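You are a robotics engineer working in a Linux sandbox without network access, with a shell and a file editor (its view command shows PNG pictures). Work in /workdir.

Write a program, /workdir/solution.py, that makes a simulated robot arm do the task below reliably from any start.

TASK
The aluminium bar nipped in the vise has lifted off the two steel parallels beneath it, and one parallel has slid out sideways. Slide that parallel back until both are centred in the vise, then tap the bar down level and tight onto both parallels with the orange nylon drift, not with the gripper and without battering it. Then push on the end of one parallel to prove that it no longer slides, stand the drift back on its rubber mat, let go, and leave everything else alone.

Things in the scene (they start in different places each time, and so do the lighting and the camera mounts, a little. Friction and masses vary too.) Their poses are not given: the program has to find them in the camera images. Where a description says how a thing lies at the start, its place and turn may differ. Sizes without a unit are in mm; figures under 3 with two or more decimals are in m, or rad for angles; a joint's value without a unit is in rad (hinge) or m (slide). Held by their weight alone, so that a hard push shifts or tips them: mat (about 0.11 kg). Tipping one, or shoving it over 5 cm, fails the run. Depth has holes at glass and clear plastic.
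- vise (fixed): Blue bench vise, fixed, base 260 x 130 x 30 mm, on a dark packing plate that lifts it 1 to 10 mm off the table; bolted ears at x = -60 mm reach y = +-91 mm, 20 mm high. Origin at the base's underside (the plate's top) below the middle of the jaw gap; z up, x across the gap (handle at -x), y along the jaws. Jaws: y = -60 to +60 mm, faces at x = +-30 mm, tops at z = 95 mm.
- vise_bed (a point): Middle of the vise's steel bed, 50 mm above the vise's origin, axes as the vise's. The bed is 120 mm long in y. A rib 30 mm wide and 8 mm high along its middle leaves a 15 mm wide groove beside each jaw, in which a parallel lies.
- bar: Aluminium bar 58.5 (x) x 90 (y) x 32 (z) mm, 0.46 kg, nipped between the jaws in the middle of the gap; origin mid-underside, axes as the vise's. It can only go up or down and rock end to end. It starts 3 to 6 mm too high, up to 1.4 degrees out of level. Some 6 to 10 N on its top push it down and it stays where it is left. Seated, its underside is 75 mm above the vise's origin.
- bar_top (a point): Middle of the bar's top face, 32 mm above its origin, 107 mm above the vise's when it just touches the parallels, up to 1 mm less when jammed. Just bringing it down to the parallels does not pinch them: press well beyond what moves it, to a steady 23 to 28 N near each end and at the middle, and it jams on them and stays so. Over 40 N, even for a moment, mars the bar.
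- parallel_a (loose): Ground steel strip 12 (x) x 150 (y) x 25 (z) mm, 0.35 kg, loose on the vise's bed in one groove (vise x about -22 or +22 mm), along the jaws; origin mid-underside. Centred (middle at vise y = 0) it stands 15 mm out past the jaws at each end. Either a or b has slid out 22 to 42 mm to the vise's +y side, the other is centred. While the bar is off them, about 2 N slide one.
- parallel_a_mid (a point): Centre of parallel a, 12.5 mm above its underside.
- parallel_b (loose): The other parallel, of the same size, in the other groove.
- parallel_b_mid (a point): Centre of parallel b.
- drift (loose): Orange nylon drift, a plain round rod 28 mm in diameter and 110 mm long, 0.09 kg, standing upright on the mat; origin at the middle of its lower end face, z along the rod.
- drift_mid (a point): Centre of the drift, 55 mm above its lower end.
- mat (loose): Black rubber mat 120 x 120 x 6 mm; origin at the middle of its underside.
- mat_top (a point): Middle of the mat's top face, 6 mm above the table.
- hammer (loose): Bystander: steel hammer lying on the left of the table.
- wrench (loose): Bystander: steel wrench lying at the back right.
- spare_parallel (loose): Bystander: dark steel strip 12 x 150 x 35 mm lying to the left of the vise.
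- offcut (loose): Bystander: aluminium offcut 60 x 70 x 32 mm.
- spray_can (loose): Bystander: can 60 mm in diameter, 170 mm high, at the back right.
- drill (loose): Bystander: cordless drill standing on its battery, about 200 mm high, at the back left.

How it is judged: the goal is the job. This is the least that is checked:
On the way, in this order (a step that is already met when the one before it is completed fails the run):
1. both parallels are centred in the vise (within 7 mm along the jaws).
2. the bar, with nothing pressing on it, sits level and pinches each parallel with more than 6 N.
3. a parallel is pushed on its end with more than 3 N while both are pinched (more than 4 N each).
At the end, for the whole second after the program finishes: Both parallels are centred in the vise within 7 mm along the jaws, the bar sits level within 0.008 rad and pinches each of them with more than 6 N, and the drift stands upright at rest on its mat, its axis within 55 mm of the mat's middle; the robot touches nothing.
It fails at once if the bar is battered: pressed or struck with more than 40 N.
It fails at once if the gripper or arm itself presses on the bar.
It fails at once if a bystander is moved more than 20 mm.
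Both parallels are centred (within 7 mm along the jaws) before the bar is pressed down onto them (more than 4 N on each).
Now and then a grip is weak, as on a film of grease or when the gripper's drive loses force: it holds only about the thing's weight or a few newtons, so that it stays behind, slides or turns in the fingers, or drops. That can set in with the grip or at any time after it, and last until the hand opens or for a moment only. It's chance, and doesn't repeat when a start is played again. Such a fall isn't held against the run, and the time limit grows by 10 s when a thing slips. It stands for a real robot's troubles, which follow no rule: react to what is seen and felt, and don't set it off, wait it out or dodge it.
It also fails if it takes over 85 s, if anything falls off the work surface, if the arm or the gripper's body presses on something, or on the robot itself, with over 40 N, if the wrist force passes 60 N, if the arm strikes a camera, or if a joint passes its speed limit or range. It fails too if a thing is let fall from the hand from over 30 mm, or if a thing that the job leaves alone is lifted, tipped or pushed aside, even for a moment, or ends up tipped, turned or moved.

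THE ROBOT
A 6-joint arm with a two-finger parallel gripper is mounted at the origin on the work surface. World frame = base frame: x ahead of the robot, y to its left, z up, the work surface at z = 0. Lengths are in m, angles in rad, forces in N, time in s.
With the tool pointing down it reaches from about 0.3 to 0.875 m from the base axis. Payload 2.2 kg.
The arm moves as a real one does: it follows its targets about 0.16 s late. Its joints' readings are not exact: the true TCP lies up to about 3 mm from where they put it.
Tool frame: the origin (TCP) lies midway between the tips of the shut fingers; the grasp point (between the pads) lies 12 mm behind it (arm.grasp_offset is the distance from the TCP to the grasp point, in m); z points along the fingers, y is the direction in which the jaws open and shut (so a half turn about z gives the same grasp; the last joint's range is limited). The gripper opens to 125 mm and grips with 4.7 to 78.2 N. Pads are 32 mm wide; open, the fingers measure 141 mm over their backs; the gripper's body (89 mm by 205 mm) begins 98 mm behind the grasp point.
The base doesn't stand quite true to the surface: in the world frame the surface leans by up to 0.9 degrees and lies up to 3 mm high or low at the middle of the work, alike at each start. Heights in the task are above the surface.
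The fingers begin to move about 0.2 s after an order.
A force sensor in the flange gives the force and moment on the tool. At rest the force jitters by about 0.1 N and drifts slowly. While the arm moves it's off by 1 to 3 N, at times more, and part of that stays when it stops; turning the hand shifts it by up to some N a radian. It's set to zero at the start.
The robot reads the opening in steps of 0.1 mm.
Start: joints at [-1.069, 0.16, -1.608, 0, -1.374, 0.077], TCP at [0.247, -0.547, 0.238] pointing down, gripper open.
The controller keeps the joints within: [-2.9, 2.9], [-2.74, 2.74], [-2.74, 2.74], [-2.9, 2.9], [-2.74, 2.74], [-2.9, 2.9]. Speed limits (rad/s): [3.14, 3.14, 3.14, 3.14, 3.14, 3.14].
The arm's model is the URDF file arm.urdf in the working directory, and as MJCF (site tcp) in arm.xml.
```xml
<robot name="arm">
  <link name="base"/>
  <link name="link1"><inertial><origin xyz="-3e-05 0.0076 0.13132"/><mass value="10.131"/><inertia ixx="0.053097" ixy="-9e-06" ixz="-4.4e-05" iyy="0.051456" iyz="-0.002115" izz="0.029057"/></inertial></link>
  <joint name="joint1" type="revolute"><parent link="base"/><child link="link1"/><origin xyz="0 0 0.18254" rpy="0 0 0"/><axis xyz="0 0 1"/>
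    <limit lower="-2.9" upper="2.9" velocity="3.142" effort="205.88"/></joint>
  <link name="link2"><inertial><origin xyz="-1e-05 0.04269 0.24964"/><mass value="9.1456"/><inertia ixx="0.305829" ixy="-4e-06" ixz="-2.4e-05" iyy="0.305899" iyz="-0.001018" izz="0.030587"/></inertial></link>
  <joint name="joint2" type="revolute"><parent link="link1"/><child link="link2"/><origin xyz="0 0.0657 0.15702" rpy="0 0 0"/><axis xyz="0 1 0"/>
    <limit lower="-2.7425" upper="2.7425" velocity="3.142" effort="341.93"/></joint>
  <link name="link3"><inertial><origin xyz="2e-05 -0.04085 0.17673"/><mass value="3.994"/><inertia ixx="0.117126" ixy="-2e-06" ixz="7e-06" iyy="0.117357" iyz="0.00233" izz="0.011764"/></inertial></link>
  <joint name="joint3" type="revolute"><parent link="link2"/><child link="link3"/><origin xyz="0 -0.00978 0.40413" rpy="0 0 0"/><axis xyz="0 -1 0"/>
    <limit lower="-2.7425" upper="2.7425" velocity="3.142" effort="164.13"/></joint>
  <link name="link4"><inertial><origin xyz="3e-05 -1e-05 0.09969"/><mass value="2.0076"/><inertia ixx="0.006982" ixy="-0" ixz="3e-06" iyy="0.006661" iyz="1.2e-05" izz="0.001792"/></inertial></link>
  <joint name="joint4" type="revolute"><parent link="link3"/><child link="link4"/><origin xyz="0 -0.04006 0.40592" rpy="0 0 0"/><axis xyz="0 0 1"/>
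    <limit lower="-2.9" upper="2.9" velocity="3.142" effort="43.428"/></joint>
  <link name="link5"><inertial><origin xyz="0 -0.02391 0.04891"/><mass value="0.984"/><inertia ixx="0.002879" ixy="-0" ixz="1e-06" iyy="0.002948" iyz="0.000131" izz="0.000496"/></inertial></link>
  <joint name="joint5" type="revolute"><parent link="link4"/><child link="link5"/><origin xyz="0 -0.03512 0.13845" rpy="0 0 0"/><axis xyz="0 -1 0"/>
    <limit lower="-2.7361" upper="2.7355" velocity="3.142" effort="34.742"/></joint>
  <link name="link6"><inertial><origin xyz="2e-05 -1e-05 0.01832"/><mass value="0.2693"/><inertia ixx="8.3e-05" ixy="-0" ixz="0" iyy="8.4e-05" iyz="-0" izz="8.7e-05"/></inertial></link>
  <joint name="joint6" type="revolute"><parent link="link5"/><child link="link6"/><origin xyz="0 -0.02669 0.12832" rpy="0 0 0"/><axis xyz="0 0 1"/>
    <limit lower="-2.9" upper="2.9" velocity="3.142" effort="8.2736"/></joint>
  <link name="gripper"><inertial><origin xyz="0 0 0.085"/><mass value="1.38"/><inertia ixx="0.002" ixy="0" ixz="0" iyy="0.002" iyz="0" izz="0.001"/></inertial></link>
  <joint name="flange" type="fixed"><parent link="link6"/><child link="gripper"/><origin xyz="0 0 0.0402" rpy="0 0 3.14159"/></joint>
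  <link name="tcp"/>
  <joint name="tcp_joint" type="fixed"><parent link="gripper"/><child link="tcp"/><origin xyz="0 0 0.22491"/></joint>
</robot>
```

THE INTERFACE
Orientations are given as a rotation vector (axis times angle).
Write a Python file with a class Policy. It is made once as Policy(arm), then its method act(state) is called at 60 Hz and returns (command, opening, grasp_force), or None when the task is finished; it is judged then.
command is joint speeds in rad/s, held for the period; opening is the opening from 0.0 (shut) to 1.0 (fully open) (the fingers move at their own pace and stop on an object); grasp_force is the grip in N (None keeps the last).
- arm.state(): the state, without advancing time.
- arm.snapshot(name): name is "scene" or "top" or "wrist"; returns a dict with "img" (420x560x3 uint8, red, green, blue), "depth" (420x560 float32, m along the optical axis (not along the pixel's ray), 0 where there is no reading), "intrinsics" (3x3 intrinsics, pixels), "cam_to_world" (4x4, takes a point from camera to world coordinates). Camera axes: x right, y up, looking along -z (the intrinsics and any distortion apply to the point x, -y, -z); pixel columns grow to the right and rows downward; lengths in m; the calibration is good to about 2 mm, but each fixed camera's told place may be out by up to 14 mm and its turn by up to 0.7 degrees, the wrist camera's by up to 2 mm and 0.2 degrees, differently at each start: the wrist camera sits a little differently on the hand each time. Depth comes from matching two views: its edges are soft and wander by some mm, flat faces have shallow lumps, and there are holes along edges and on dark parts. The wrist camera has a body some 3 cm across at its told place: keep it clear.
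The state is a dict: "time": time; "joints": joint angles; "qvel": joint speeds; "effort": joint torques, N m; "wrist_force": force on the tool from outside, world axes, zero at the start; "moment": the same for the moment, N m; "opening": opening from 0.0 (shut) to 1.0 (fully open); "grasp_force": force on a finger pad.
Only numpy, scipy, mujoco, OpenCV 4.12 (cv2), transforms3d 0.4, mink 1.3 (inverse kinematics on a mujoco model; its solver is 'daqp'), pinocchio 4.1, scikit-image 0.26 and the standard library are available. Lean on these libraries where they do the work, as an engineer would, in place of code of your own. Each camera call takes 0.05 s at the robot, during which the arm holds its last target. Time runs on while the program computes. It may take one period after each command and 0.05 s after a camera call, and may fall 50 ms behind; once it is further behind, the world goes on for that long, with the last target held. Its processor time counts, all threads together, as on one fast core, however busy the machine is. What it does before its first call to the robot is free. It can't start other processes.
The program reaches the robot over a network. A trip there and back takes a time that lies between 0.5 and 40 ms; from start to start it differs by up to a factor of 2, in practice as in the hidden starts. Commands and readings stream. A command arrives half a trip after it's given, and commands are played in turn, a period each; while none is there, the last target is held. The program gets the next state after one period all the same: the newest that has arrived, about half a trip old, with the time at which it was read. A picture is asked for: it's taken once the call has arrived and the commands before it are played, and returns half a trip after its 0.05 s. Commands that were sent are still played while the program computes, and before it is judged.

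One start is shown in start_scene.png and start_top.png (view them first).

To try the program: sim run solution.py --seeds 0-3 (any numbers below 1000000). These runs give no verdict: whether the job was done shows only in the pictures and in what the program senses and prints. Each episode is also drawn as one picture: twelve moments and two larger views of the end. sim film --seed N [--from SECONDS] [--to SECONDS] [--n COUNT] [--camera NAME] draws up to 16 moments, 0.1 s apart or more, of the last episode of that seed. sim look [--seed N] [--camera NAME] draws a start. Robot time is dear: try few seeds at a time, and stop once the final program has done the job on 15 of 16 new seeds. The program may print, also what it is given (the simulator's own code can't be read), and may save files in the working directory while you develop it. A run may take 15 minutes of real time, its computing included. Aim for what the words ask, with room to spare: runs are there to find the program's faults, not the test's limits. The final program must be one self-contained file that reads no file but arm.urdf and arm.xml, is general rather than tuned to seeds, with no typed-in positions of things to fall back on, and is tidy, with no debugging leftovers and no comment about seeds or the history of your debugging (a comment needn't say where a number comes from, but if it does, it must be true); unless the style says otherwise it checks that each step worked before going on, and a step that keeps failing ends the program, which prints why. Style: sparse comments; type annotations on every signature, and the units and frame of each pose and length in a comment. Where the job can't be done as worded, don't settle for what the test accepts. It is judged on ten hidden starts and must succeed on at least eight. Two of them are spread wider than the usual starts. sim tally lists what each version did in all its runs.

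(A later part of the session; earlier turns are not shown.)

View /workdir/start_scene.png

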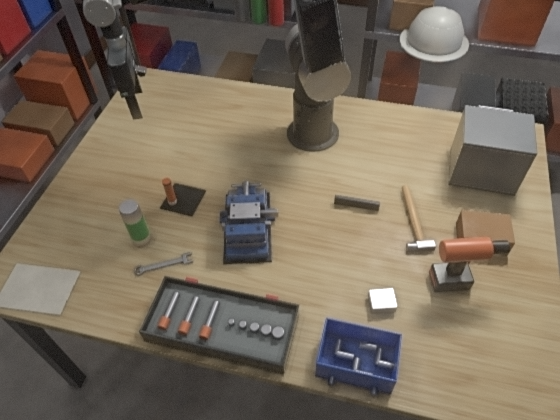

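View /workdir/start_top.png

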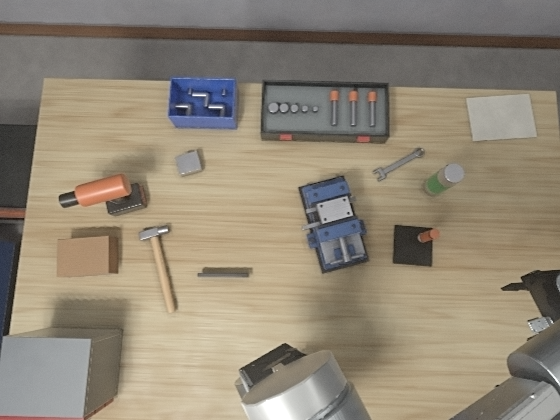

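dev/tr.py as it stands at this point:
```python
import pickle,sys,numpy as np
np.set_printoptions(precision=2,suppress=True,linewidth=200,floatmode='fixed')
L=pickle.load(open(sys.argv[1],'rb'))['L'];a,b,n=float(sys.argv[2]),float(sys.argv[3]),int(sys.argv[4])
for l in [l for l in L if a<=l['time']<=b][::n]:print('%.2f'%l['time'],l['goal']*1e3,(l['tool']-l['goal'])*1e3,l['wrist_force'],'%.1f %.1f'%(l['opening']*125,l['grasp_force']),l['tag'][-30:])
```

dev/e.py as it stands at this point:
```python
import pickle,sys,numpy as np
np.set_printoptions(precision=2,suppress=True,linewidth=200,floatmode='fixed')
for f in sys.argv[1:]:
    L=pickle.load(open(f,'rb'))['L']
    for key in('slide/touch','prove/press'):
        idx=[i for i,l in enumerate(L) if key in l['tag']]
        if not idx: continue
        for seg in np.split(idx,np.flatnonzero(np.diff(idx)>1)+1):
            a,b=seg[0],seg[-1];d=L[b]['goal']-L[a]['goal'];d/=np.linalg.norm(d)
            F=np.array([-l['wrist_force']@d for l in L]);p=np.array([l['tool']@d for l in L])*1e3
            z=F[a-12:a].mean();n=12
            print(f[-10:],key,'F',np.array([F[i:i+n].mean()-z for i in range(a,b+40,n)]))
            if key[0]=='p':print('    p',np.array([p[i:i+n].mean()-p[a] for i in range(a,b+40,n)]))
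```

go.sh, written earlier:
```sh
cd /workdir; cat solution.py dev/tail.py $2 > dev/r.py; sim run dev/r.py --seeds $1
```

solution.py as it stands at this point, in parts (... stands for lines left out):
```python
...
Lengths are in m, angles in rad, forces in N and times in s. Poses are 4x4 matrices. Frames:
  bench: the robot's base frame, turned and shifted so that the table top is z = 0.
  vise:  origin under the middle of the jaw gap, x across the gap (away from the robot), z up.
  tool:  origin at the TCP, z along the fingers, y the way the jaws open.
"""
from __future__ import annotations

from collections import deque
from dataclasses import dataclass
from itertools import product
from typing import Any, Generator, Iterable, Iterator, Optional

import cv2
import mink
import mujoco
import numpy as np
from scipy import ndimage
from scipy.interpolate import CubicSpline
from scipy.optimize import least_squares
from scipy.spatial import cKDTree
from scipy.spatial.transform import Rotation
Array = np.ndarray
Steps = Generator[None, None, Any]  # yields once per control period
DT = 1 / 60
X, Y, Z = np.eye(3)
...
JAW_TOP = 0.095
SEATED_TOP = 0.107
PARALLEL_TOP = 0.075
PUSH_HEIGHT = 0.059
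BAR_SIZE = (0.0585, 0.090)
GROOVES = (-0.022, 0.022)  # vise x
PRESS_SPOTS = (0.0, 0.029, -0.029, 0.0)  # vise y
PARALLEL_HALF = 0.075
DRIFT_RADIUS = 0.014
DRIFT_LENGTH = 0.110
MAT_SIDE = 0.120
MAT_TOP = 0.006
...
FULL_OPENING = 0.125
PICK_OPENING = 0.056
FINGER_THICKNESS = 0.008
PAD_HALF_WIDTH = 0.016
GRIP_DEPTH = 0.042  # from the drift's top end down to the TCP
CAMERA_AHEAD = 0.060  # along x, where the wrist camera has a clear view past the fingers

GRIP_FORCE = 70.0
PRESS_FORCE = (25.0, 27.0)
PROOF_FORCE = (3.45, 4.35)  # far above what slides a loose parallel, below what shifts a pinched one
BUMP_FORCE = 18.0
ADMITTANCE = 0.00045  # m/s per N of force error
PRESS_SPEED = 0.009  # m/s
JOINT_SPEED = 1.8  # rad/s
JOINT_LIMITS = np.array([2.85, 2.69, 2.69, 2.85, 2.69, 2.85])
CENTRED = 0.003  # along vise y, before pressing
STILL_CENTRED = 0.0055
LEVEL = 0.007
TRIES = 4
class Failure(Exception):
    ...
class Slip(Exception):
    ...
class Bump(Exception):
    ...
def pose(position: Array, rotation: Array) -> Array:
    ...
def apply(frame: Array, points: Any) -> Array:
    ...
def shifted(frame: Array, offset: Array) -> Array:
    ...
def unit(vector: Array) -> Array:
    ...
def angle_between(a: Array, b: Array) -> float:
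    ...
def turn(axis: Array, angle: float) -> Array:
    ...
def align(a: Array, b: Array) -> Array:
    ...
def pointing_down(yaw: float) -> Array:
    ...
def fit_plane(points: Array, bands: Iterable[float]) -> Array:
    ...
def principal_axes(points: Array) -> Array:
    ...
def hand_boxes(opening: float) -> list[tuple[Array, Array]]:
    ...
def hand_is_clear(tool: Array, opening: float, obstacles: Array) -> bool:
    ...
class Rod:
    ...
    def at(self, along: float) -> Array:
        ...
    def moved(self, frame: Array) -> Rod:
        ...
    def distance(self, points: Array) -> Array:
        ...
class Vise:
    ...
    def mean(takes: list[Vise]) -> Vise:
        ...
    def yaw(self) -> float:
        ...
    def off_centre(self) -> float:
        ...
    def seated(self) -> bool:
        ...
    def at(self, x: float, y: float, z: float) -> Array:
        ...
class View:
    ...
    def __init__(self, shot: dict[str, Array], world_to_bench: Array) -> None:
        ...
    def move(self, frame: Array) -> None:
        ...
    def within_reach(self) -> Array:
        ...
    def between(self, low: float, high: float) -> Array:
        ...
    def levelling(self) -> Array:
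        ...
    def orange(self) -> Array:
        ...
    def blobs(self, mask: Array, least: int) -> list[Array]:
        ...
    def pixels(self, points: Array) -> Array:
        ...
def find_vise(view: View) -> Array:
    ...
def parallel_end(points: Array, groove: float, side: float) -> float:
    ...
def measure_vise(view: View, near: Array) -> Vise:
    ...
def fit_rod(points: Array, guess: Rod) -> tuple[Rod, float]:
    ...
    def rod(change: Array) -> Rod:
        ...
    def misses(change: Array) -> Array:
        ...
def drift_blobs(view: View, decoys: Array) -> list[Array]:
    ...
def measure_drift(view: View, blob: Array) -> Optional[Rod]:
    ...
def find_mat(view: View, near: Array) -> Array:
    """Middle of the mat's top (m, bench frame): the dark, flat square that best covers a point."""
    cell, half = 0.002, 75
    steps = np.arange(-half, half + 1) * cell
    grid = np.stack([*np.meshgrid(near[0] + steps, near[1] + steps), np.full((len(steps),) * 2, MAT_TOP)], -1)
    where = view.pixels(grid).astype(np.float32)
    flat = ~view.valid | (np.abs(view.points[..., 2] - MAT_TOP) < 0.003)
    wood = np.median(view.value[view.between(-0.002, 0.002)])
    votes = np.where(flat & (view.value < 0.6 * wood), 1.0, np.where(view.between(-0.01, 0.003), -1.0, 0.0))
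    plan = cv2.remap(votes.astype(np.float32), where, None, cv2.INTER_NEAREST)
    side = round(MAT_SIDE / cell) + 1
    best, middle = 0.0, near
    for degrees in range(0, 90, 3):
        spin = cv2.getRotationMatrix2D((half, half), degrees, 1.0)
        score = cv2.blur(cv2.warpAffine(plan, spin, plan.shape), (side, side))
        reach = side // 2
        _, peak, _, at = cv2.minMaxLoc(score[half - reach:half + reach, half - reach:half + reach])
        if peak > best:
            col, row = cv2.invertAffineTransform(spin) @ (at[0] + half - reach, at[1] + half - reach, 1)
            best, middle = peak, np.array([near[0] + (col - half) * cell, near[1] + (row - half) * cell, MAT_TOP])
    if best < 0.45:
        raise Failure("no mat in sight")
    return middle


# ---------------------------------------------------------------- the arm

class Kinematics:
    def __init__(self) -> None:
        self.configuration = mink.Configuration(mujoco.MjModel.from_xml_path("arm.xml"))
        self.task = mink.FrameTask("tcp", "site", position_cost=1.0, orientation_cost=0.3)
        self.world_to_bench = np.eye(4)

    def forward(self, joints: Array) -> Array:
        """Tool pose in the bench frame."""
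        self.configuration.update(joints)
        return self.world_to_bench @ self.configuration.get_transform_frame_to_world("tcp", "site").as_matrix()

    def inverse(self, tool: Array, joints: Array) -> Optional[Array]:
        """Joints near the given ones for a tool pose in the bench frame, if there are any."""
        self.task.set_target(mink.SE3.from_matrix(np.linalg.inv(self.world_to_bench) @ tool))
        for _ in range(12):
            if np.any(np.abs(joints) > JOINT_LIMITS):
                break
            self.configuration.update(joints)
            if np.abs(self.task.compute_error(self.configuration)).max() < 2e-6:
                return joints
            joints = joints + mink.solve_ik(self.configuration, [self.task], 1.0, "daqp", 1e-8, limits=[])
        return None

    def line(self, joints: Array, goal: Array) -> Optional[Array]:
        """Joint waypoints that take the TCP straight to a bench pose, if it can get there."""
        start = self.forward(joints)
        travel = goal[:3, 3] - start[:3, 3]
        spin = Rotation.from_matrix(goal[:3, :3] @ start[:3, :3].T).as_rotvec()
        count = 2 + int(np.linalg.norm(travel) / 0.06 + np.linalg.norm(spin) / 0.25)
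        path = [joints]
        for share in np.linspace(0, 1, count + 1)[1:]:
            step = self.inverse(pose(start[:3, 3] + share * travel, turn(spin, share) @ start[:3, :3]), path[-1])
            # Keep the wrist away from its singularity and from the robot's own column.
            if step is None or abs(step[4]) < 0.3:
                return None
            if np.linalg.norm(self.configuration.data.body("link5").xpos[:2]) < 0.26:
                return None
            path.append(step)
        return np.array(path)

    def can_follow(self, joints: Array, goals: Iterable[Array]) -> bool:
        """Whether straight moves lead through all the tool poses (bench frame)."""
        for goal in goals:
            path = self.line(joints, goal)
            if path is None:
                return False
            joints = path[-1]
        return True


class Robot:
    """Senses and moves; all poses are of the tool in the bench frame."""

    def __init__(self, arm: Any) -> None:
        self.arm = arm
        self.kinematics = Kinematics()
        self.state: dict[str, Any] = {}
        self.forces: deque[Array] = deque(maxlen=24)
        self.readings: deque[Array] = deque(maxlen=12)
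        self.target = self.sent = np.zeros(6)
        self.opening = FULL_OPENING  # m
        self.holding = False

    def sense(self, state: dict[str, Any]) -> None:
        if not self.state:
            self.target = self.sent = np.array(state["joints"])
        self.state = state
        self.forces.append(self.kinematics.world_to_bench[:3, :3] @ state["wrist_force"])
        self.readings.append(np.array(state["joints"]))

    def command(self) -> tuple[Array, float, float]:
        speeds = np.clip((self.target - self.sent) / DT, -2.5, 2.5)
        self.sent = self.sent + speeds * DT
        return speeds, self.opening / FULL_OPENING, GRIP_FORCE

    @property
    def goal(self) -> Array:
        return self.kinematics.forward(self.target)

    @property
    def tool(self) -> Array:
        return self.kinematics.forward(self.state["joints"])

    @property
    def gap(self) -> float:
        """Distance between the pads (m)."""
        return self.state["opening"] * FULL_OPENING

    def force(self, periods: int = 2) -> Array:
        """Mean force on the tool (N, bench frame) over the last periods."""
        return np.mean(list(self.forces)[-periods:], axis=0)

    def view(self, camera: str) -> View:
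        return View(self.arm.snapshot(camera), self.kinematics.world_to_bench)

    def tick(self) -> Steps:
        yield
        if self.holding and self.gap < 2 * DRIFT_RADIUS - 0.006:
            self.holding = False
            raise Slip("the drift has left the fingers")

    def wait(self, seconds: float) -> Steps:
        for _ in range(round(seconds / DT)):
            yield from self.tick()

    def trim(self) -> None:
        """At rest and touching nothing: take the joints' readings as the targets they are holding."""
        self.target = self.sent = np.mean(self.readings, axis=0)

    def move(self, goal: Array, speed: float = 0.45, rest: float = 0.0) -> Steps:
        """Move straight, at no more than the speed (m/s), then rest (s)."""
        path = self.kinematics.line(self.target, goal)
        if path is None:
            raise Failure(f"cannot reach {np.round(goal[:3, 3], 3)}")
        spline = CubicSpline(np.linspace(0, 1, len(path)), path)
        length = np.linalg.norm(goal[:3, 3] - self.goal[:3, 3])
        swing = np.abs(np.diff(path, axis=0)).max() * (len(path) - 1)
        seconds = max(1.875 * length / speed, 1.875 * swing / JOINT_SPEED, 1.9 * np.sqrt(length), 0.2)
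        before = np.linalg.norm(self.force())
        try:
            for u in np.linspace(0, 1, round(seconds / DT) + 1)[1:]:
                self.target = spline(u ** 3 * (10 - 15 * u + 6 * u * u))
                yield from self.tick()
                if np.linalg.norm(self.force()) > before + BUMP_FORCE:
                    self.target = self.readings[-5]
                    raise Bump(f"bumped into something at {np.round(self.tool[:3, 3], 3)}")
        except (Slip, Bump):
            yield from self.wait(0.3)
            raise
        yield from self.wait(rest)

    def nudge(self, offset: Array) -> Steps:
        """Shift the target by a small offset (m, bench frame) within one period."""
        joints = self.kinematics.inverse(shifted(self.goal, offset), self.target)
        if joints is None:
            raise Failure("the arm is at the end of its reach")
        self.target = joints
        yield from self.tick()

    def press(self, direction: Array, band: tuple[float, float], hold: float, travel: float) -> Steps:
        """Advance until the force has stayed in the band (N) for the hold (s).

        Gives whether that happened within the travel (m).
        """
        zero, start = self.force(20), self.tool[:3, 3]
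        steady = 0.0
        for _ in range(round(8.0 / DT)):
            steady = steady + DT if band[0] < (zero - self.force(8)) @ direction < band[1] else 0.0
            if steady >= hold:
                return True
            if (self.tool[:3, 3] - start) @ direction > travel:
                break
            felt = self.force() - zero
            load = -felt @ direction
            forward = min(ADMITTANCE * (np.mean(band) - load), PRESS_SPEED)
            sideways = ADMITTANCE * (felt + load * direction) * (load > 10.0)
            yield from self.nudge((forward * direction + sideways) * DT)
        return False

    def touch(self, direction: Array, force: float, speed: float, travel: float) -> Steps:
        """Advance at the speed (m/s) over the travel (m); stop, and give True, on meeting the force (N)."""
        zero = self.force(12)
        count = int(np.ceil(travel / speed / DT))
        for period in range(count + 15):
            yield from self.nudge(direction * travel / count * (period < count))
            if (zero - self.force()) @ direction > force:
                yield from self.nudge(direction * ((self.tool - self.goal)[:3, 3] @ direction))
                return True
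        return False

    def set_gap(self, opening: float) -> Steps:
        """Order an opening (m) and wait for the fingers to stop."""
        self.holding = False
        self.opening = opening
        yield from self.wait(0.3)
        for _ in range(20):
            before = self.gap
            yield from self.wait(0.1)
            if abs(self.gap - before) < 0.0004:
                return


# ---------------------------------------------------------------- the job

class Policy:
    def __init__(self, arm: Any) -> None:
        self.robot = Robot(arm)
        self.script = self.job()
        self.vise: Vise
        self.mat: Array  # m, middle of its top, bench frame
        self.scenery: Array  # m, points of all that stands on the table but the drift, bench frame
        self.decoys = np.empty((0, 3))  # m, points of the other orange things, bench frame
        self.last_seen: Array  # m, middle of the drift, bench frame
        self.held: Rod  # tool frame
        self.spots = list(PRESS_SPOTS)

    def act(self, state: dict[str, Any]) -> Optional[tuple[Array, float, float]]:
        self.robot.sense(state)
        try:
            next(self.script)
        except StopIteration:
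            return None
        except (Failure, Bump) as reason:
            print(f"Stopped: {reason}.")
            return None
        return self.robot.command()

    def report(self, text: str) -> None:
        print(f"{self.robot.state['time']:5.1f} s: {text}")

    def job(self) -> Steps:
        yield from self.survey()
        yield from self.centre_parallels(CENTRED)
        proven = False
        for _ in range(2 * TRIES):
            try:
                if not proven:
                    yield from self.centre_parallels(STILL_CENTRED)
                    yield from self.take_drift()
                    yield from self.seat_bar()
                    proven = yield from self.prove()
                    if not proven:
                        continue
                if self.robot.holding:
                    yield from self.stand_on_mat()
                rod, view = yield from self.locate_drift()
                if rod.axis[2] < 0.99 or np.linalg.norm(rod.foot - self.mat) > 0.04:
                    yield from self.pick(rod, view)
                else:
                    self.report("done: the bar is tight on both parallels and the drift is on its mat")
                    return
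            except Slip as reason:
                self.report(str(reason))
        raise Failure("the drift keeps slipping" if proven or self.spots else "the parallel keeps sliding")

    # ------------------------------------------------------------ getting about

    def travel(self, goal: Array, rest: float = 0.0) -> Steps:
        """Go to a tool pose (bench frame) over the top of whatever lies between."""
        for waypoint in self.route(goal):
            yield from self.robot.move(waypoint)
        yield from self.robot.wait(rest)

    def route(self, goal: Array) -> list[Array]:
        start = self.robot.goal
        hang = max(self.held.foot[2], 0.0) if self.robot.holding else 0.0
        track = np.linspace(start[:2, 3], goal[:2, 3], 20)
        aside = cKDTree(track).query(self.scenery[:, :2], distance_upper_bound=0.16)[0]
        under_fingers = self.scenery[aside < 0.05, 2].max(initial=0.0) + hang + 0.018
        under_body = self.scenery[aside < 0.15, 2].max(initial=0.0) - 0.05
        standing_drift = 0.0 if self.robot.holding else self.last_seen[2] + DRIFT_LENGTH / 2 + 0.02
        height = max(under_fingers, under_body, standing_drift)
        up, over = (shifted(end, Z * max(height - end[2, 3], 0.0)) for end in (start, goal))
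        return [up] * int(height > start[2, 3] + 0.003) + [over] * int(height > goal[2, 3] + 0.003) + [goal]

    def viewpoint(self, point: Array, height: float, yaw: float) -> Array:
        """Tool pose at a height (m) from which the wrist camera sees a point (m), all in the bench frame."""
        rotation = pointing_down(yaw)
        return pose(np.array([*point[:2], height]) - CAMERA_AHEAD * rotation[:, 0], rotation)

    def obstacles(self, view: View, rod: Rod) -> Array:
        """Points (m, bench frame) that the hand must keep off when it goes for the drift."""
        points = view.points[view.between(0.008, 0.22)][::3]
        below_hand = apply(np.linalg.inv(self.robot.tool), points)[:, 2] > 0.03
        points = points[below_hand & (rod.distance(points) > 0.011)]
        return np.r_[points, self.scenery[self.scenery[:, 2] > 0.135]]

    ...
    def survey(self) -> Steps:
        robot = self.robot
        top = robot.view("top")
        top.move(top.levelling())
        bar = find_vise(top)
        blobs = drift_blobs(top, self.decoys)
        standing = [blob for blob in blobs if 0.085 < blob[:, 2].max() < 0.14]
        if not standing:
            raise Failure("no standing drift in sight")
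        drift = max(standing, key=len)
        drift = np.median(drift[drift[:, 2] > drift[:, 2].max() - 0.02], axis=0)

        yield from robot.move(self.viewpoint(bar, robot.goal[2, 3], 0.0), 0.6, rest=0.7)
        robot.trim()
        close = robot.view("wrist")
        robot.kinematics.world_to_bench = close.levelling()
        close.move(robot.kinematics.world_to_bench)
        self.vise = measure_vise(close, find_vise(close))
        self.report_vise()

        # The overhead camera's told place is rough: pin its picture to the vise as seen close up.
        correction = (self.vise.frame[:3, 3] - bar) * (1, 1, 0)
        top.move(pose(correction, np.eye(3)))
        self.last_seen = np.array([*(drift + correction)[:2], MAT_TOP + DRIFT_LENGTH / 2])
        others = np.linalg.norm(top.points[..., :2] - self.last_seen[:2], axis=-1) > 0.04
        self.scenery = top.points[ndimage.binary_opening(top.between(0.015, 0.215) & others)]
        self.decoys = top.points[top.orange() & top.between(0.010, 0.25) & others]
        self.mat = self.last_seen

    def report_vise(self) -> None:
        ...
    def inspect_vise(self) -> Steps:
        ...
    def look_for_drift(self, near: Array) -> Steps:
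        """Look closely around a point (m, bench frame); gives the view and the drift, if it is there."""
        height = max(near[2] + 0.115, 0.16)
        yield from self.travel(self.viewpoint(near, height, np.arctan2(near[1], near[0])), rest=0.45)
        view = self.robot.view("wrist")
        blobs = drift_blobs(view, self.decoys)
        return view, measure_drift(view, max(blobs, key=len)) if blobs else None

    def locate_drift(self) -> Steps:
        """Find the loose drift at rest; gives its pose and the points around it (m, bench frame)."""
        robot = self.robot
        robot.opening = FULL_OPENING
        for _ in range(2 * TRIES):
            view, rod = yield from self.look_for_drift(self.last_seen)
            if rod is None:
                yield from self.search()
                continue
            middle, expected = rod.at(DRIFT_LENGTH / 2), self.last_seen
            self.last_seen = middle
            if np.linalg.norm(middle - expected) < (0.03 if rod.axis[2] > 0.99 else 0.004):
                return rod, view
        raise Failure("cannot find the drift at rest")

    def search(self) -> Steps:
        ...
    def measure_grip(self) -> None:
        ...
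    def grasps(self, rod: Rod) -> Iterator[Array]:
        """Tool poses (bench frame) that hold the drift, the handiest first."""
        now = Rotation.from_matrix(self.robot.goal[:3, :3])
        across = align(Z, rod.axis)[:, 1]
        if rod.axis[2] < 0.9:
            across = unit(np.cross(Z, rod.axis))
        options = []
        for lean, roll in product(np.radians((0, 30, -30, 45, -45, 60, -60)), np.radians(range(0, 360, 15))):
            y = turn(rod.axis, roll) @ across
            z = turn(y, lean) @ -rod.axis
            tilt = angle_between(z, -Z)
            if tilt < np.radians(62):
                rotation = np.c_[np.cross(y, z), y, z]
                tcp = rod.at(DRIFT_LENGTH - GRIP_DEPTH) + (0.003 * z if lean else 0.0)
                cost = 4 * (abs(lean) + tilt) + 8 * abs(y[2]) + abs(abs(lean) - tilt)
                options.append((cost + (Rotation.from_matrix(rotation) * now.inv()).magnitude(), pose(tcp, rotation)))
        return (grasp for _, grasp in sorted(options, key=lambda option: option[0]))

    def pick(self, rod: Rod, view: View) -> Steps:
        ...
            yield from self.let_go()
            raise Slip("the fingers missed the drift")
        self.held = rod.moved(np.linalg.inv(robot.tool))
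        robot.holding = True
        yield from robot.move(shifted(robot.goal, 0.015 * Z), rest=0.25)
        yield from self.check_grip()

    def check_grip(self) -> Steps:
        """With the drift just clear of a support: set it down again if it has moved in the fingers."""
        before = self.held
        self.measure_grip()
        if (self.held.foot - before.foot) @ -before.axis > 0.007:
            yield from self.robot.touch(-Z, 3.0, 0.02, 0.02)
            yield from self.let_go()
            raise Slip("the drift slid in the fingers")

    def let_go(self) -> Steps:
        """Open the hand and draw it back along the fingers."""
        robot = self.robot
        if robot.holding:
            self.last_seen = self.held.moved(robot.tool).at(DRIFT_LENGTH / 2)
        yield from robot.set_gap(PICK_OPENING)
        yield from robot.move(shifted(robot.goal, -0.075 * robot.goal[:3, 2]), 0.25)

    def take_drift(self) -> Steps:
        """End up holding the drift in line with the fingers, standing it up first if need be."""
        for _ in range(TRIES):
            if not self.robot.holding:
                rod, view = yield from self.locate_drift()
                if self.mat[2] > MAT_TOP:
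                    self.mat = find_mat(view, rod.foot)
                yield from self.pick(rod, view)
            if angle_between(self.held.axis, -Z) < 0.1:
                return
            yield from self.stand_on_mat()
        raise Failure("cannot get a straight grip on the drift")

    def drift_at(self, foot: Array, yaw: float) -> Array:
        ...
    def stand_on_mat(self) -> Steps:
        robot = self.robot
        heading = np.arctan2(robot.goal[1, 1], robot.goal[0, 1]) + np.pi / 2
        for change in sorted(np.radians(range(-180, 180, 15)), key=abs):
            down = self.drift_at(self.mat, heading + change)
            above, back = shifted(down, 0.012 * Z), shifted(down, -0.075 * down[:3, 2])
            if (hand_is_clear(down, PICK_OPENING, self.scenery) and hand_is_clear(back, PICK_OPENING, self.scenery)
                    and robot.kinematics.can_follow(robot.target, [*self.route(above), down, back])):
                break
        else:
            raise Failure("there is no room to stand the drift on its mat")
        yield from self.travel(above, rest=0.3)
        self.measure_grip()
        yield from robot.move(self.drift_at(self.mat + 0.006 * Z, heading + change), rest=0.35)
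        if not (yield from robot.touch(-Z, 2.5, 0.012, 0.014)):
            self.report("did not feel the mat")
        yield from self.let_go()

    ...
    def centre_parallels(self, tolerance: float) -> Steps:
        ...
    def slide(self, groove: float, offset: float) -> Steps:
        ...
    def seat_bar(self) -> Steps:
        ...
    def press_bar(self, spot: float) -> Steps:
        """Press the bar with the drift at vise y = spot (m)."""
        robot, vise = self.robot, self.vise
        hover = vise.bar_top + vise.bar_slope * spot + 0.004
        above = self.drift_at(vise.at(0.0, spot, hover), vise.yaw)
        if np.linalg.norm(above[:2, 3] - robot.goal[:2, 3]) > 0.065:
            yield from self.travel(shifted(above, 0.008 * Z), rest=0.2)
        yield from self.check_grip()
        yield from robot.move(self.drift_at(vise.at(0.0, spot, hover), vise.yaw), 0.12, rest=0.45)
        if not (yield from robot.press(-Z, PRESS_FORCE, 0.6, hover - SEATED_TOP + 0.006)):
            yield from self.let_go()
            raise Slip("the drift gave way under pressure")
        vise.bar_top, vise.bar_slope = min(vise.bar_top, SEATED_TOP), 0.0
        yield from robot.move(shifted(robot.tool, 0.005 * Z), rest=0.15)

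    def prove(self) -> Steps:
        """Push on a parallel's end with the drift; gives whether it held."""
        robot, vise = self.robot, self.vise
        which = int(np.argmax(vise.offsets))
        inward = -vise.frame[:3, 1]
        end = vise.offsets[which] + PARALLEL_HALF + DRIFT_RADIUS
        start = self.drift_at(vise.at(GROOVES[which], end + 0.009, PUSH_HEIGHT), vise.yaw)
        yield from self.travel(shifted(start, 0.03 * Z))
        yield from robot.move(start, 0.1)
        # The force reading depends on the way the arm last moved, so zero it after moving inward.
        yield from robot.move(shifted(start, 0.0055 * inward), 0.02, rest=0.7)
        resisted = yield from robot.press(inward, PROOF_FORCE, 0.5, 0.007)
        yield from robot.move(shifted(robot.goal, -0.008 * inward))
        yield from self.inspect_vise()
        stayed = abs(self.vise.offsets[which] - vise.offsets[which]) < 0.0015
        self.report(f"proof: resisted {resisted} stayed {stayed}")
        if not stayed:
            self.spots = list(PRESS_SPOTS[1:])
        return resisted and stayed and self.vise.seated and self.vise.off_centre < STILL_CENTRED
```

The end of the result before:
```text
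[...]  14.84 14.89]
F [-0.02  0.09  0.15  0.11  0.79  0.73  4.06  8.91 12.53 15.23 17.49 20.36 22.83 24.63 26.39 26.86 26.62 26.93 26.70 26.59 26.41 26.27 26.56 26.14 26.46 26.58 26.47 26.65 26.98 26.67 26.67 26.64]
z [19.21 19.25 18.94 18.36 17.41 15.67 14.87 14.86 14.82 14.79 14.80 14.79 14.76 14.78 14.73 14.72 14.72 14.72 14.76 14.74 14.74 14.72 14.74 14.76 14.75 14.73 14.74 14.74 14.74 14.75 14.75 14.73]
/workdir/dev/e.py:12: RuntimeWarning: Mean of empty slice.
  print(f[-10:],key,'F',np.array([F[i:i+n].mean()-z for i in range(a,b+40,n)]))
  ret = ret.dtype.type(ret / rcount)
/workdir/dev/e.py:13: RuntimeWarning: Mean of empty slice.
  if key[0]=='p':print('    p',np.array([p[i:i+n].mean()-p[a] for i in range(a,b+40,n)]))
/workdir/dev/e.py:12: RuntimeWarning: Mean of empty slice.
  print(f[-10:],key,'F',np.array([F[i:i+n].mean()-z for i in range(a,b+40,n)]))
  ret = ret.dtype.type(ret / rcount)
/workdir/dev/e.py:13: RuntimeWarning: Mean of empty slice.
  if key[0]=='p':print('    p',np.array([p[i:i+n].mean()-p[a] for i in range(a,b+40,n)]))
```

```bash
cd /workdir; python dev/tr.py data/r_3fc4c2.pkl 19.5 26 10
```

```text
19.50 [570.98  62.00 193.75] [-0.16  0.28 -0.27] [ 2.57 -1.29 -0.43] 27.0 69.9 seat_bar/press_bar/move/wait
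19.67 [570.98  62.00 192.85] [-0.08  0.30  0.72] [ 2.76 -1.06 -0.29] 27.0 69.9 ar/press_bar/press/press/nudge
19.83 [570.98  62.00 191.35] [0.62 0.43 2.02] [ 2.43 -1.18  0.10] 27.0 69.9 ar/press_bar/press/press/nudge
20.00 [570.98  62.00 189.85] [0.06 0.37 1.47] [ 2.76 -1.05 -0.50] 27.0 69.9 ar/press_bar/press/press/nudge
20.17 [570.98  62.00 188.35] [0.09 0.37 1.44] [ 3.08 -0.98 -0.14] 27.0 69.9 ar/press_bar/press/press/nudge
20.33 [570.98  61.99 186.85] [0.51 0.36 2.78] [ 1.51 -0.95  6.91] 27.0 69.9 ar/press_bar/press/press/nudge
20.50 [570.98  61.99 185.43] [0.68 0.34 3.19] [ 1.27 -1.06  8.34] 27.0 69.9 ar/press_bar/press/press/nudge
20.67 [570.98  61.99 184.02] [0.66 0.34 3.15] [ 1.27 -0.90  8.02] 27.0 69.9 ar/press_bar/press/press/nudge
20.83 [570.98  61.99 182.61] [0.68 0.33 3.17] [ 1.14 -1.33  8.10] 27.0 69.9 ar/press_bar/press/press/nudge
21.00 [570.90  62.00 181.31] [0.98 0.29 3.75] [ 0.20 -0.84 11.47] 27.0 69.9 ar/press_bar/press/press/nudge
21.17 [570.67  62.04 180.33] [1.57 0.21 4.62] [-1.06 -0.60 15.73] 27.0 69.9 ar/press_bar/press/press/nudge
21.33 [570.40  62.09 179.63] [2.01 0.11 5.25] [-1.48 -0.61 18.84] 27.0 69.9 ar/press_bar/press/press/nudge
21.50 [570.09  62.15 179.16] [2.37 0.03 5.66] [-1.86 -0.22 22.13] 27.0 69.9 ar/press_bar/press/press/nudge
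21.67 [569.74  62.21 178.91] [ 2.76 -0.01  5.86] [-2.19 -0.32 24.60] 27.0 69.9 ar/press_bar/press/press/nudge
21.83 [569.38  62.28 178.82] [ 3.09 -0.04  5.92] [-2.10 -0.32 25.85] 27.0 69.9 ar/press_bar/press/press/nudge
22.00 [569.06  62.33 178.76] [ 3.39 -0.12  6.00] [-1.32 -0.51 25.90] 27.0 69.9 ar/press_bar/press/press/nudge
22.17 [568.78  62.39 178.69] [ 3.60 -0.18  6.06] [-0.86 -0.42 25.61] 27.0 69.9 ar/press_bar/press/press/nudge
22.33 [568.53  62.43 178.60] [ 3.82 -0.20  6.15] [-0.60 -0.68 25.46] 27.0 69.9 ar/press_bar/press/press/nudge
22.50 [568.31  62.48 178.52] [ 4.02 -0.25  6.25] [-0.21 -0.46 25.67] 27.0 69.9 ar/press_bar/press/press/nudge
22.67 [568.10  62.52 178.44] [ 4.20 -0.29  6.32] [-0.06 -0.60 25.57] 27.0 69.9 ar/press_bar/press/press/nudge
22.83 [567.90  62.55 178.37] [ 4.37 -0.30  6.39] [ 0.07 -0.87 25.72] 27.0 69.9 ar/press_bar/press/press/nudge
23.00 [567.73  62.58 178.29] [ 4.50 -0.31  6.48] [ 0.46 -0.71 25.59] 27.0 69.9 ar/press_bar/press/press/nudge
23.17 [567.57  62.60 178.23] [ 4.66 -0.33  6.55] [ 0.41 -0.83 25.78] 27.0 69.9 ar/press_bar/press/press/nudge
23.33 [567.42  62.61 178.18] [ 4.78 -0.36  6.59] [ 0.87 -0.97 26.16] 27.0 69.9 ar/press_bar/press/press/nudge
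23.50 [567.27  62.62 178.13] [ 4.89 -0.35  6.63] [ 0.58 -0.78 26.22] 27.0 69.9 ar/press_bar/press/press/nudge
23.67 [567.13  62.63 178.08] [ 5.00 -0.33  6.68] [ 0.75 -1.13 25.85] 27.0 69.9 ar/press_bar/press/press/nudge
23.83 [567.01  62.63 178.04] [ 5.10 -0.35  6.73] [ 0.87 -1.22 26.37] 27.0 69.9 ar/press_bar/press/press/nudge
24.00 [566.89  62.63 177.99] [ 5.20 -0.34  6.79] [ 1.05 -1.18 26.25] 27.0 69.9 ar/press_bar/press/press/nudge
24.17 [566.77  62.63 177.96] [ 5.31 -0.35  6.84] [ 1.00 -1.12 26.17] 27.0 69.9 ar/press_bar/press/press/nudge
24.33 [566.83  62.61 178.26] [ 5.23 -0.34  6.54] [ 0.91 -0.90 26.31] 27.0 69.9 seat_bar/press_bar/move
24.50 [572.00  62.28 189.72] [-0.07  0.03 -4.87] [ 1.88 -0.96 18.52] 27.0 69.9 seat_bar/press_bar/move
24.67 [572.02  62.28 189.76] [-1.78  0.19 -4.33] [ 2.28 -0.54 -1.25] 27.0 69.9 seat_bar/press_bar/move/wait
24.88 [573.61  69.74 189.63] [-2.05 -7.09 -1.23] [ 2.40 -2.18 -1.46] 27.0 69.9 seat_bar/press_bar/move
25.05 [577.26  86.99 189.33] [ -2.84 -15.90   1.00] [ 3.03 -3.13 -2.13] 27.0 69.9 seat_bar/press_bar/move
25.22 [577.93  90.15 189.27] [-0.53 -3.15 -0.09] [ 3.33  0.23 -0.16] 27.0 69.9 seat_bar/press_bar/move/wait
25.38 [577.93  90.15 189.27] [-0.13  0.12 -0.30] [ 2.30 -1.87 -0.67] 27.0 69.9 seat_bar/press_bar/move/wait
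25.55 [577.93  90.15 189.27] [-0.08  0.25 -0.10] [ 2.44 -2.05 -0.94] 27.0 69.9 seat_bar/press_bar/move/wait
25.72 [577.93  90.15 188.37] [-0.01  0.30  0.85] [ 2.63 -1.69 -0.91] 27.0 69.9 ar/press_bar/press/press/nudge
25.88 [577.93  90.15 186.87] [-0.07  0.29  2.06] [ 2.82 -1.89 -0.64] 27.0 69.9 ar/press_bar/press/press/nudge
```

```bash
cd /workdir; python - <<'E'
s=open('solution.py').read()
def rep(a,b):
    global s
    assert s.count(a)==1,(a,s.count(a)); s=s.replace(a,b)
def between(a,b,new):
    global s
    i=s.index(a);j=s.index(b,i) if b else len(s);s=s[:i]+new+s[j:]
between("PRESS_FORCE =","BUMP_FORCE","PRESS_FORCE = (25.6, 27.4)\nPROOF_FORCE = (3.35, 4.45)  # well above what slides a loose parallel\n")
rep("deque(maxlen=24)","deque(maxlen=70)")
rep("from collections import deque\n","from collections import deque\nfrom contextlib import suppress\n")
between("        zero, start = self.force(20)","    def touch(",'''        zero, start = self.force(20), self.tool[:3, 3]
        steady, touching = 0.0, False
        for period in range(round(8.0 / DT)):
            load = (zero - self.force(8)) @ direction
            if load > 1.5 and not touching:
                touching = True
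                if period > len(self.forces):  # the sensor wanders: zero it on the last of the approach
                    zero = np.mean(list(self.forces)[:30], axis=0)
            steady = steady + DT if band[0] < load < band[1] else 0.0
            if steady >= hold:
                return True
            if (self.tool[:3, 3] - start) @ direction > travel:
                break
            error = np.mean(band) - (zero - self.force()) @ direction
            yield from self.nudge(direction * min(ADMITTANCE * error, PRESS_SPEED) * DT)
        return False

''')
between("        self.mat: Array","    def report(",'''        self.mat: Optional[Array] = None  # m, middle of its top, bench frame
        self.scenery: Array  # m, points of all that stands on the table but the drift, bench frame
        self.decoys = np.empty((0, 3))  # m, points of the other orange things, bench frame
        self.last_seen: Array  # m, middle of the drift, bench frame
        self.held: Rod  # tool frame
        self.spots = list(PRESS_SPOTS)  # m, vise y: where the bar has yet to be pressed

    def act(self, state: dict[str, Any]) -> Optional[tuple[Array, float, float]]:
        self.robot.sense(state)
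        if self.robot.holding:
            self.last_seen = self.held.moved(self.robot.tool).at(DRIFT_LENGTH / 2)
        try:
            next(self.script)
        except StopIteration:
            return None
        return self.robot.command()

''')
between("    def job(self)","    # ------------------------------------------------------------ getting about",'''    def job(self) -> Steps:
        try:
            yield from self.survey()
            yield from self.persist(lambda: self.centre_parallels(CENTRED))
            for _ in range(2):
                if (yield from self.persist(self.seat_and_prove)):
                    break
            else:
                raise Failure("could not prove the parallel tight")
            yield from self.persist(self.put_drift_away)
            self.report("done: the bar is tight on both parallels and the drift is on its mat")
        except (Failure, Bump) as reason:
            self.report(f"stopped: {reason}")
            with suppress(Failure, Bump, Slip):
                if self.robot.holding:
                    yield from self.stand_on_mat()

    def persist(self, step: Callable[[], Steps]) -> Steps:
        """Run a step, starting it afresh after a slip or a bump."""
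        for _ in range(TRIES + 1):
            try:
                return (yield from step())
            except (Slip, Bump) as reason:
                self.report(str(reason))
        raise Failure("too many slips or bumps")

    def seat_and_prove(self) -> Steps:
        yield from self.centre_parallels(STILL_CENTRED)
        yield from self.take_drift()
        yield from self.seat_bar()
        return (yield from self.prove())

    def put_drift_away(self) -> Steps:
        for _ in range(TRIES):
            if self.robot.holding:
                yield from self.stand_on_mat()
            rod, view = yield from self.locate_drift()
            if rod.axis[2] > 0.99 and np.linalg.norm(rod.foot - self.mat) < 0.04:
                self.mat = find_mat(view, self.mat)
                if np.linalg.norm(rod.foot - self.mat) < 0.04:
                    return
            yield from self.pick(rod, view)
        raise Failure("the drift will not stand on its mat")

''')
rep("Any, Generator","Any, Callable, Generator")
between("    def route(self","    def obstacles(",'''    def tallest(self, a: Array, b: Array, reach: float) -> float:
        """Height (m) of the tallest thing within a reach (m) of the track between two bench points."""
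        aside = cKDTree(np.linspace(a[:2], b[:2], 25)).query(self.scenery[:, :2], distance_upper_bound=reach)[0]
        return float(self.scenery[aside < reach, 2].max(initial=0.0))

    def route(self, goal: Array) -> list[Array]:
        """Tool poses (bench frame) that lead up, across and down to a goal."""
        robot = self.robot
        start = robot.goal
        a, b = start[:3, 3], goal[:3, 3]
        hang = np.linalg.norm(self.held.foot) if robot.holding else 0.0
        height = max(self.tallest(a, b, 0.045) + hang + 0.018,  # for the drift
                     self.tallest(a, b, max(robot.gap, robot.opening) / 2 + 0.035) + 0.015,  # for the fingers
                     self.tallest(a, b, 0.15) - 0.05)  # for the gripper's body
        if max(start[2, 2], goal[2, 2]) > -0.98:  # a leaning hand sweeps wide
            height = max(height, self.tallest(a, b, 0.25) + 0.03, self.tallest(a, b, 0.10) + hang + 0.025)
        if not robot.holding:
            height = max(height, self.last_seen[2] + DRIFT_LENGTH / 2 + 0.02)
        up, over = (shifted(end, Z * max(height - end[2, 3], 0.0)) for end in (start, goal))
        return [up] * int(height > a[2] + 0.003) + [over] * int(height > b[2] + 0.003) + [goal]

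    def viewpoint(self, point: Array, height: float, yaw: float) -> Array:
        """Tool pose at a height (m) from which the wrist camera sees a point (m), all in the bench frame."""
        rotation = pointing_down(yaw)
        return pose(np.array([*point[:2], height]) - CAMERA_AHEAD * rotation[:, 0], rotation)

''')
rep("        self.mat = self.last_seen\n","")
rep("if self.mat[2] > MAT_TOP:","if self.mat is None:")
rep('''        height = max(near[2] + 0.115, 0.16)
        yield from self.travel(self.viewpoint(near, height, np.arctan2(near[1], near[0])), rest=0.45)
''','''        height = max(near[2] + 0.115, 0.16, self.tallest(near, near, 0.15) + 0.02)
        yield from self.travel(self.viewpoint(near, height, np.arctan2(near[1], near[0])), rest=0.45)
''')
rep("else 0.004):","else 0.008):")
rep('''                tcp = rod.at(DRIFT_LENGTH - GRIP_DEPTH) + (0.003 * z if lean else 0.0)
''','''                tcp = rod.at(DRIFT_LENGTH - GRIP_DEPTH)
                if rod.axis[2] < 0.9:  # the pads' lowest corner reaches 10 mm below the drift's axis
                    tcp = tcp + z * (0.010 - PAD_HALF_WIDTH * np.sin(tilt)) / np.cos(tilt)
''')
between("    def check_grip(","    def take_drift",'''    def check_grip(self) -> Steps:
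        """With the drift just clear of a support: set it down again if it is held badly."""
        before = self.held
        self.measure_grip()
        if angle_between(self.held.axis, before.axis) > 0.15:
            raise Slip("the drift turned in the fingers")
        slid = (before.foot - self.held.foot) @ before.axis
        if slid > 0.007 or self.robot.state["grasp_force"] < GRIP_FORCE / 2:
            yield from self.robot.touch(-Z, 3.0, 0.02, max(0.017 - slid, 0.002))
            yield from self.let_go()
            raise Slip("the grip on the drift is weak")

    def let_go(self) -> Steps:
        """Open the hand and draw it back along the fingers."""
        robot = self.robot
        yield from robot.set_gap(PICK_OPENING)
        yield from robot.move(shifted(robot.goal, -0.075 * robot.goal[:3, 2]), 0.25)

''')
rep("angle_between(self.held.axis, -Z) < 0.1:","angle_between(self.held.axis, -Z) < 0.15:")
rep('''        if not (yield from robot.touch(-Z, 2.5, 0.012, 0.014)):
            self.report("did not feel the mat")
''','''        if not (yield from robot.touch(-Z, 2.5, 0.012, 0.014)):
            self.report("did not feel the mat under the drift")
''')
between("        robot, vise = self.robot, self.vise\n        which",None,'''        robot, vise = self.robot, self.vise
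        which = int(np.argmax(vise.offsets))
        inward = -vise.frame[:3, 1]
        end = vise.offsets[which] + PARALLEL_HALF + DRIFT_RADIUS
        foot = vise.at(GROOVES[which], end + 0.009, PUSH_HEIGHT)
        yield from self.travel(self.drift_at(foot + 0.055 * Z, vise.yaw), rest=0.2)
        self.measure_grip()
        if angle_between(self.held.axis, -Z) > 0.15 or np.linalg.norm(self.held.foot) < 0.058:
            yield from self.stand_on_mat()
            raise Slip("the drift has shifted in the fingers")
        yield from robot.move(self.drift_at(foot, vise.yaw), 0.12)
        # The force reading depends on the way the arm last moved, so come to rest moving inward.
        yield from robot.move(shifted(robot.goal, 0.0055 * inward), 0.02, rest=0.6)
        resisted = yield from robot.press(inward, PROOF_FORCE, 0.5, 0.007)
        yield from robot.move(shifted(robot.goal, -0.008 * inward))
        yield from self.inspect_vise()
        moved = vise.offsets[which] - self.vise.offsets[which]
        self.report(f"the parallel {'stood' if resisted else 'did not stand'} the push; it moved {moved * 1e3:.1f} mm")
        if moved > 0.002:
            self.spots = list(PRESS_SPOTS[1:])
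            return False
        if not resisted:
            yield from self.stand_on_mat()  # the parallel is where it was, so the grip gave way
        return resisted and self.vise.seated and self.vise.off_centre < STILL_CENTRED
''')
open('solution.py','w').write(s)
E
sh dev/go.sh 5,6,8,9 | tee out.txt; python dev/e.py $(grep -o '/workdir/data/r_.*pkl' out.txt) | grep -v slide
```

```text
seed 5: ran (72.59 s, 0.11 s of it while the program computed)
  peaks (forces smoothed over 0.04 s; joint_speed as a share of its limit): {'wrist_N': 5.06, 'joint_speed': 0.49}
  printed:
      3.1 s: parallels +29.7 and -2.7 mm off centre, bar +3.6 mm high, slope -0.0034
      8.8 s: parallels +1.5 and -1.9 mm off centre, bar +3.7 mm high, slope -0.0040
     16.9   [dev] grip [-1.3  0.  68.7] [41.7  0.  58.3] [-0.43 -0.   -0.9 ]
     16.9 s: the drift turned in the fingers
     20.0   [dev] grip [41.7  0.  58.3] [-1.1  0.  68.8] [-0.  0. -1.]
     29.2   [dev] grip [-1.5  0.  68.8] [26.5  0.  64.5] [-0.28 -0.   -0.96]
     29.2 s: the drift turned in the fingers
     32.3   [dev] grip [26.5  0.  64.5] [-1.5  0.  68.8] [-0.  0. -1.]
     41.4   [dev] grip [-1.4  0.  68.8] [26.8  0.  64.4] [-0.28 -0.   -0.96]
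     41.4 s: the drift turned in the fingers
     44.5   [dev] grip [26.8  0.  64.4] [-1.2  0.  68.8] [-0.  0. -1.]
     53.5   [dev] grip [-1.3  0.  68.8] [26.8  0.  64.3] [-0.29 -0.   -0.96]
     53.5 s: the drift turned in the fingers
     56.6   [dev] grip [26.8  0.  64.3] [-1.1  0.  68.9] [-0.  0. -1.]
     65.7   [dev] grip [-1.3  0.  68.8] [22.2  0.  65.8] [-0.24 -0.   -0.97]
     65.7 s: the drift turned in the fingers
     65.7 s: stopped: too many slips or bumps
     68.8   [dev] grip [22.2  0.  65.8] [-1.3  0.  68.7] [-0.  0. -1.]
    /workdir/data/r_a5f506.pkl
seed 6: ran (77.88 s, 0.11 s of it while the program computed)
  peaks (forces smoothed over 0.04 s; joint_speed as a share of its limit): {'wrist_N': 26.3, 'joint_speed': 0.48}
  printed:
      2.2 s: parallels +34.2 and -0.2 mm off centre, bar +5.5 mm high, slope -0.0245
      8.2 s: parallels +0.2 and -0.4 mm off centre, bar +5.6 mm high, slope -0.0247
     34.4 s: parallels +0.8 and +0.5 mm off centre, bar -0.4 mm high, slope +0.0010
     47.5 s: parallels +0.9 and +0.4 mm off centre, bar -0.4 mm high, slope +0.0017
     47.5 s: the parallel did not stand the push; it moved -0.1 mm
     58.6 s: parallels +0.5 and +0.2 mm off centre, bar -0.4 mm high, slope +0.0014
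     71.7 s: parallels +0.5 and +0.7 mm off centre, bar -0.4 mm high, slope +0.0014
     71.7 s: the parallel did not stand the push; it moved 0.0 mm
     76.5 s: stopped: could not prove the parallel tight
    /workdir/data/r_264e43.pkl
seed 8: ran (50.84 s, 0.07 s of it while the program computed)
  peaks (forces smoothed over 0.04 s; joint_speed as a share of its limit): {'wrist_N': 26.05, 'joint_speed': 0.52}
  printed:
      2.8 s: parallels +29.7 and -1.4 mm off centre, bar +3.8 mm high, slope -0.0163
      8.6 s: parallels +1.3 and -2.1 mm off centre, bar +3.8 mm high, slope -0.0161
     16.2   [dev] grip [-1.5  0.  68.2] [ 6.5  0.  67.8] [-0.08 -0.   -1.  ]
     34.3 s: parallels +1.1 and -1.5 mm off centre, bar -0.4 mm high, slope +0.0026
     35.5   [dev] grip [ 7.   0.  67.8] [-0.2  0.  68.1] [-0.01 -0.   -1.  ]
     43.0 s: parallels +0.7 and -1.2 mm off centre, bar -0.4 mm high, slope +0.0039
     43.0 s: the parallel stood the push; it moved 0.3 mm
     49.4 s: done: the bar is tight on both parallels and the drift is on its mat
    /workdir/data/r_4e51d1.pkl
seed 9: ran (49.12 s, 0.1 s of it while the program computed)
  peaks (forces smoothed over 0.04 s; joint_speed as a share of its limit): {'wrist_N': 25.85, 'joint_speed': 0.52}
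  printed:
      2.3 s: parallels +39.5 and -1.4 mm off centre, bar +3.2 mm high, slope -0.0246
      8.4 s: parallels -2.6 and -2.3 mm off centre, bar +3.1 mm high, slope -0.0235
     33.5 s: parallels -1.6 and -1.3 mm off centre, bar -0.4 mm high, slope +0.0024
     41.7 s: parallels -1.7 and -2.3 mm off centre, bar -0.4 mm high, slope +0.0019
     41.7 s: the parallel stood the push; it moved 1.1 mm
     47.7 s: done: the bar is tight on both parallels and the drift is on its mat
    /workdir/data/r_e596b6.pkl
seed 5 drawn, picture: /workdir/pics/film_23_5.png
seed 6 drawn, picture: /workdir/pics/film_23_6.png
seed 8 drawn, picture: /workdir/pics/film_23_8.png
seed 9 drawn, picture: /workdir/pics/film_23_9.png
4 run
264e43.pkl prove/press F [-0.03  0.11  0.14  0.00  0.18  0.11  0.39  0.34  0.24  0.15  0.63  1.32  2.17  2.93  3.64  4.63  5.36  5.48  5.47  5.45  5.50  5.53  5.57  5.47  5.51  5.48  5.44  5.48  5.42  5.48  5.46  5.48  4.99
  3.78  2.66  2.29  2.03  1.49  0.93  0.65  0.80  0.22 -0.44 -0.76]
    p [-0.00  0.24  0.65  1.00  1.34  1.68  1.98  2.24  2.56  2.89  3.04  3.12  3.20  3.27  3.33  3.40  3.48  3.49  3.49  3.49  3.49  3.49  3.49  3.49  3.48  3.49  3.49  3.49  3.49  3.49  3.49  3.49  3.43
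  3.28  3.18  3.15  3.14  3.11  3.07  3.05  3.11 -0.86 -3.46 -3.83]
264e43.pkl prove/press F [-0.04 -0.25 -0.06  0.03 -0.01 -0.10 -0.04 -0.21 -0.30 -0.21  0.73  1.59  2.30  3.00  3.68  4.39  5.05  5.17  5.13  5.15  5.14  5.13  5.15  5.19  5.14  5.15  5.18  5.12  5.22  5.19  5.01  3.89  2.92
  2.73  2.65  2.64  2.43  1.50  0.83  0.51  0.53 -0.76 -1.08 -1.66]
    p [ 0.00  0.27  0.69  1.05  1.39  1.73  2.09  2.45  2.81  3.14  3.28  3.36  3.44  3.49  3.53  3.57  3.60  3.61  3.61  3.60  3.60  3.60  3.61  3.61  3.60  3.61  3.61  3.61  3.61  3.60  3.56  3.42  3.31
  3.26  3.26  3.26  3.26  3.22  3.18  3.17  3.24 -0.87 -3.56 -4.00]
4e51d1.pkl prove/press F [-0.04  0.02  0.10  0.01  0.12  0.02  0.04  0.13  0.30  0.19  0.35  1.01  1.64  2.23  2.88  3.55  3.97  4.15  4.11  1.26  0.05 -0.51]
    p [ 0.01  0.28  0.62  0.96  1.30  1.64  1.99  2.33  2.67  2.98  3.23  3.35  3.43  3.52  3.59  3.66  3.91  4.23  4.40  3.41 -0.36 -2.05]
e596b6.pkl prove/press F [-0.04  0.10  0.18  0.07  0.26  0.08  0.10  0.14  0.51  1.31  2.15  2.88  3.43  4.38  4.15  4.27  1.08 -0.35 -0.31]
    p [ 0.01  0.27  0.66  1.00  1.34  1.67  2.00  2.24  2.36  2.44  2.52  2.59  2.66  2.77  3.21  3.42  2.36 -2.12 -3.20]
```

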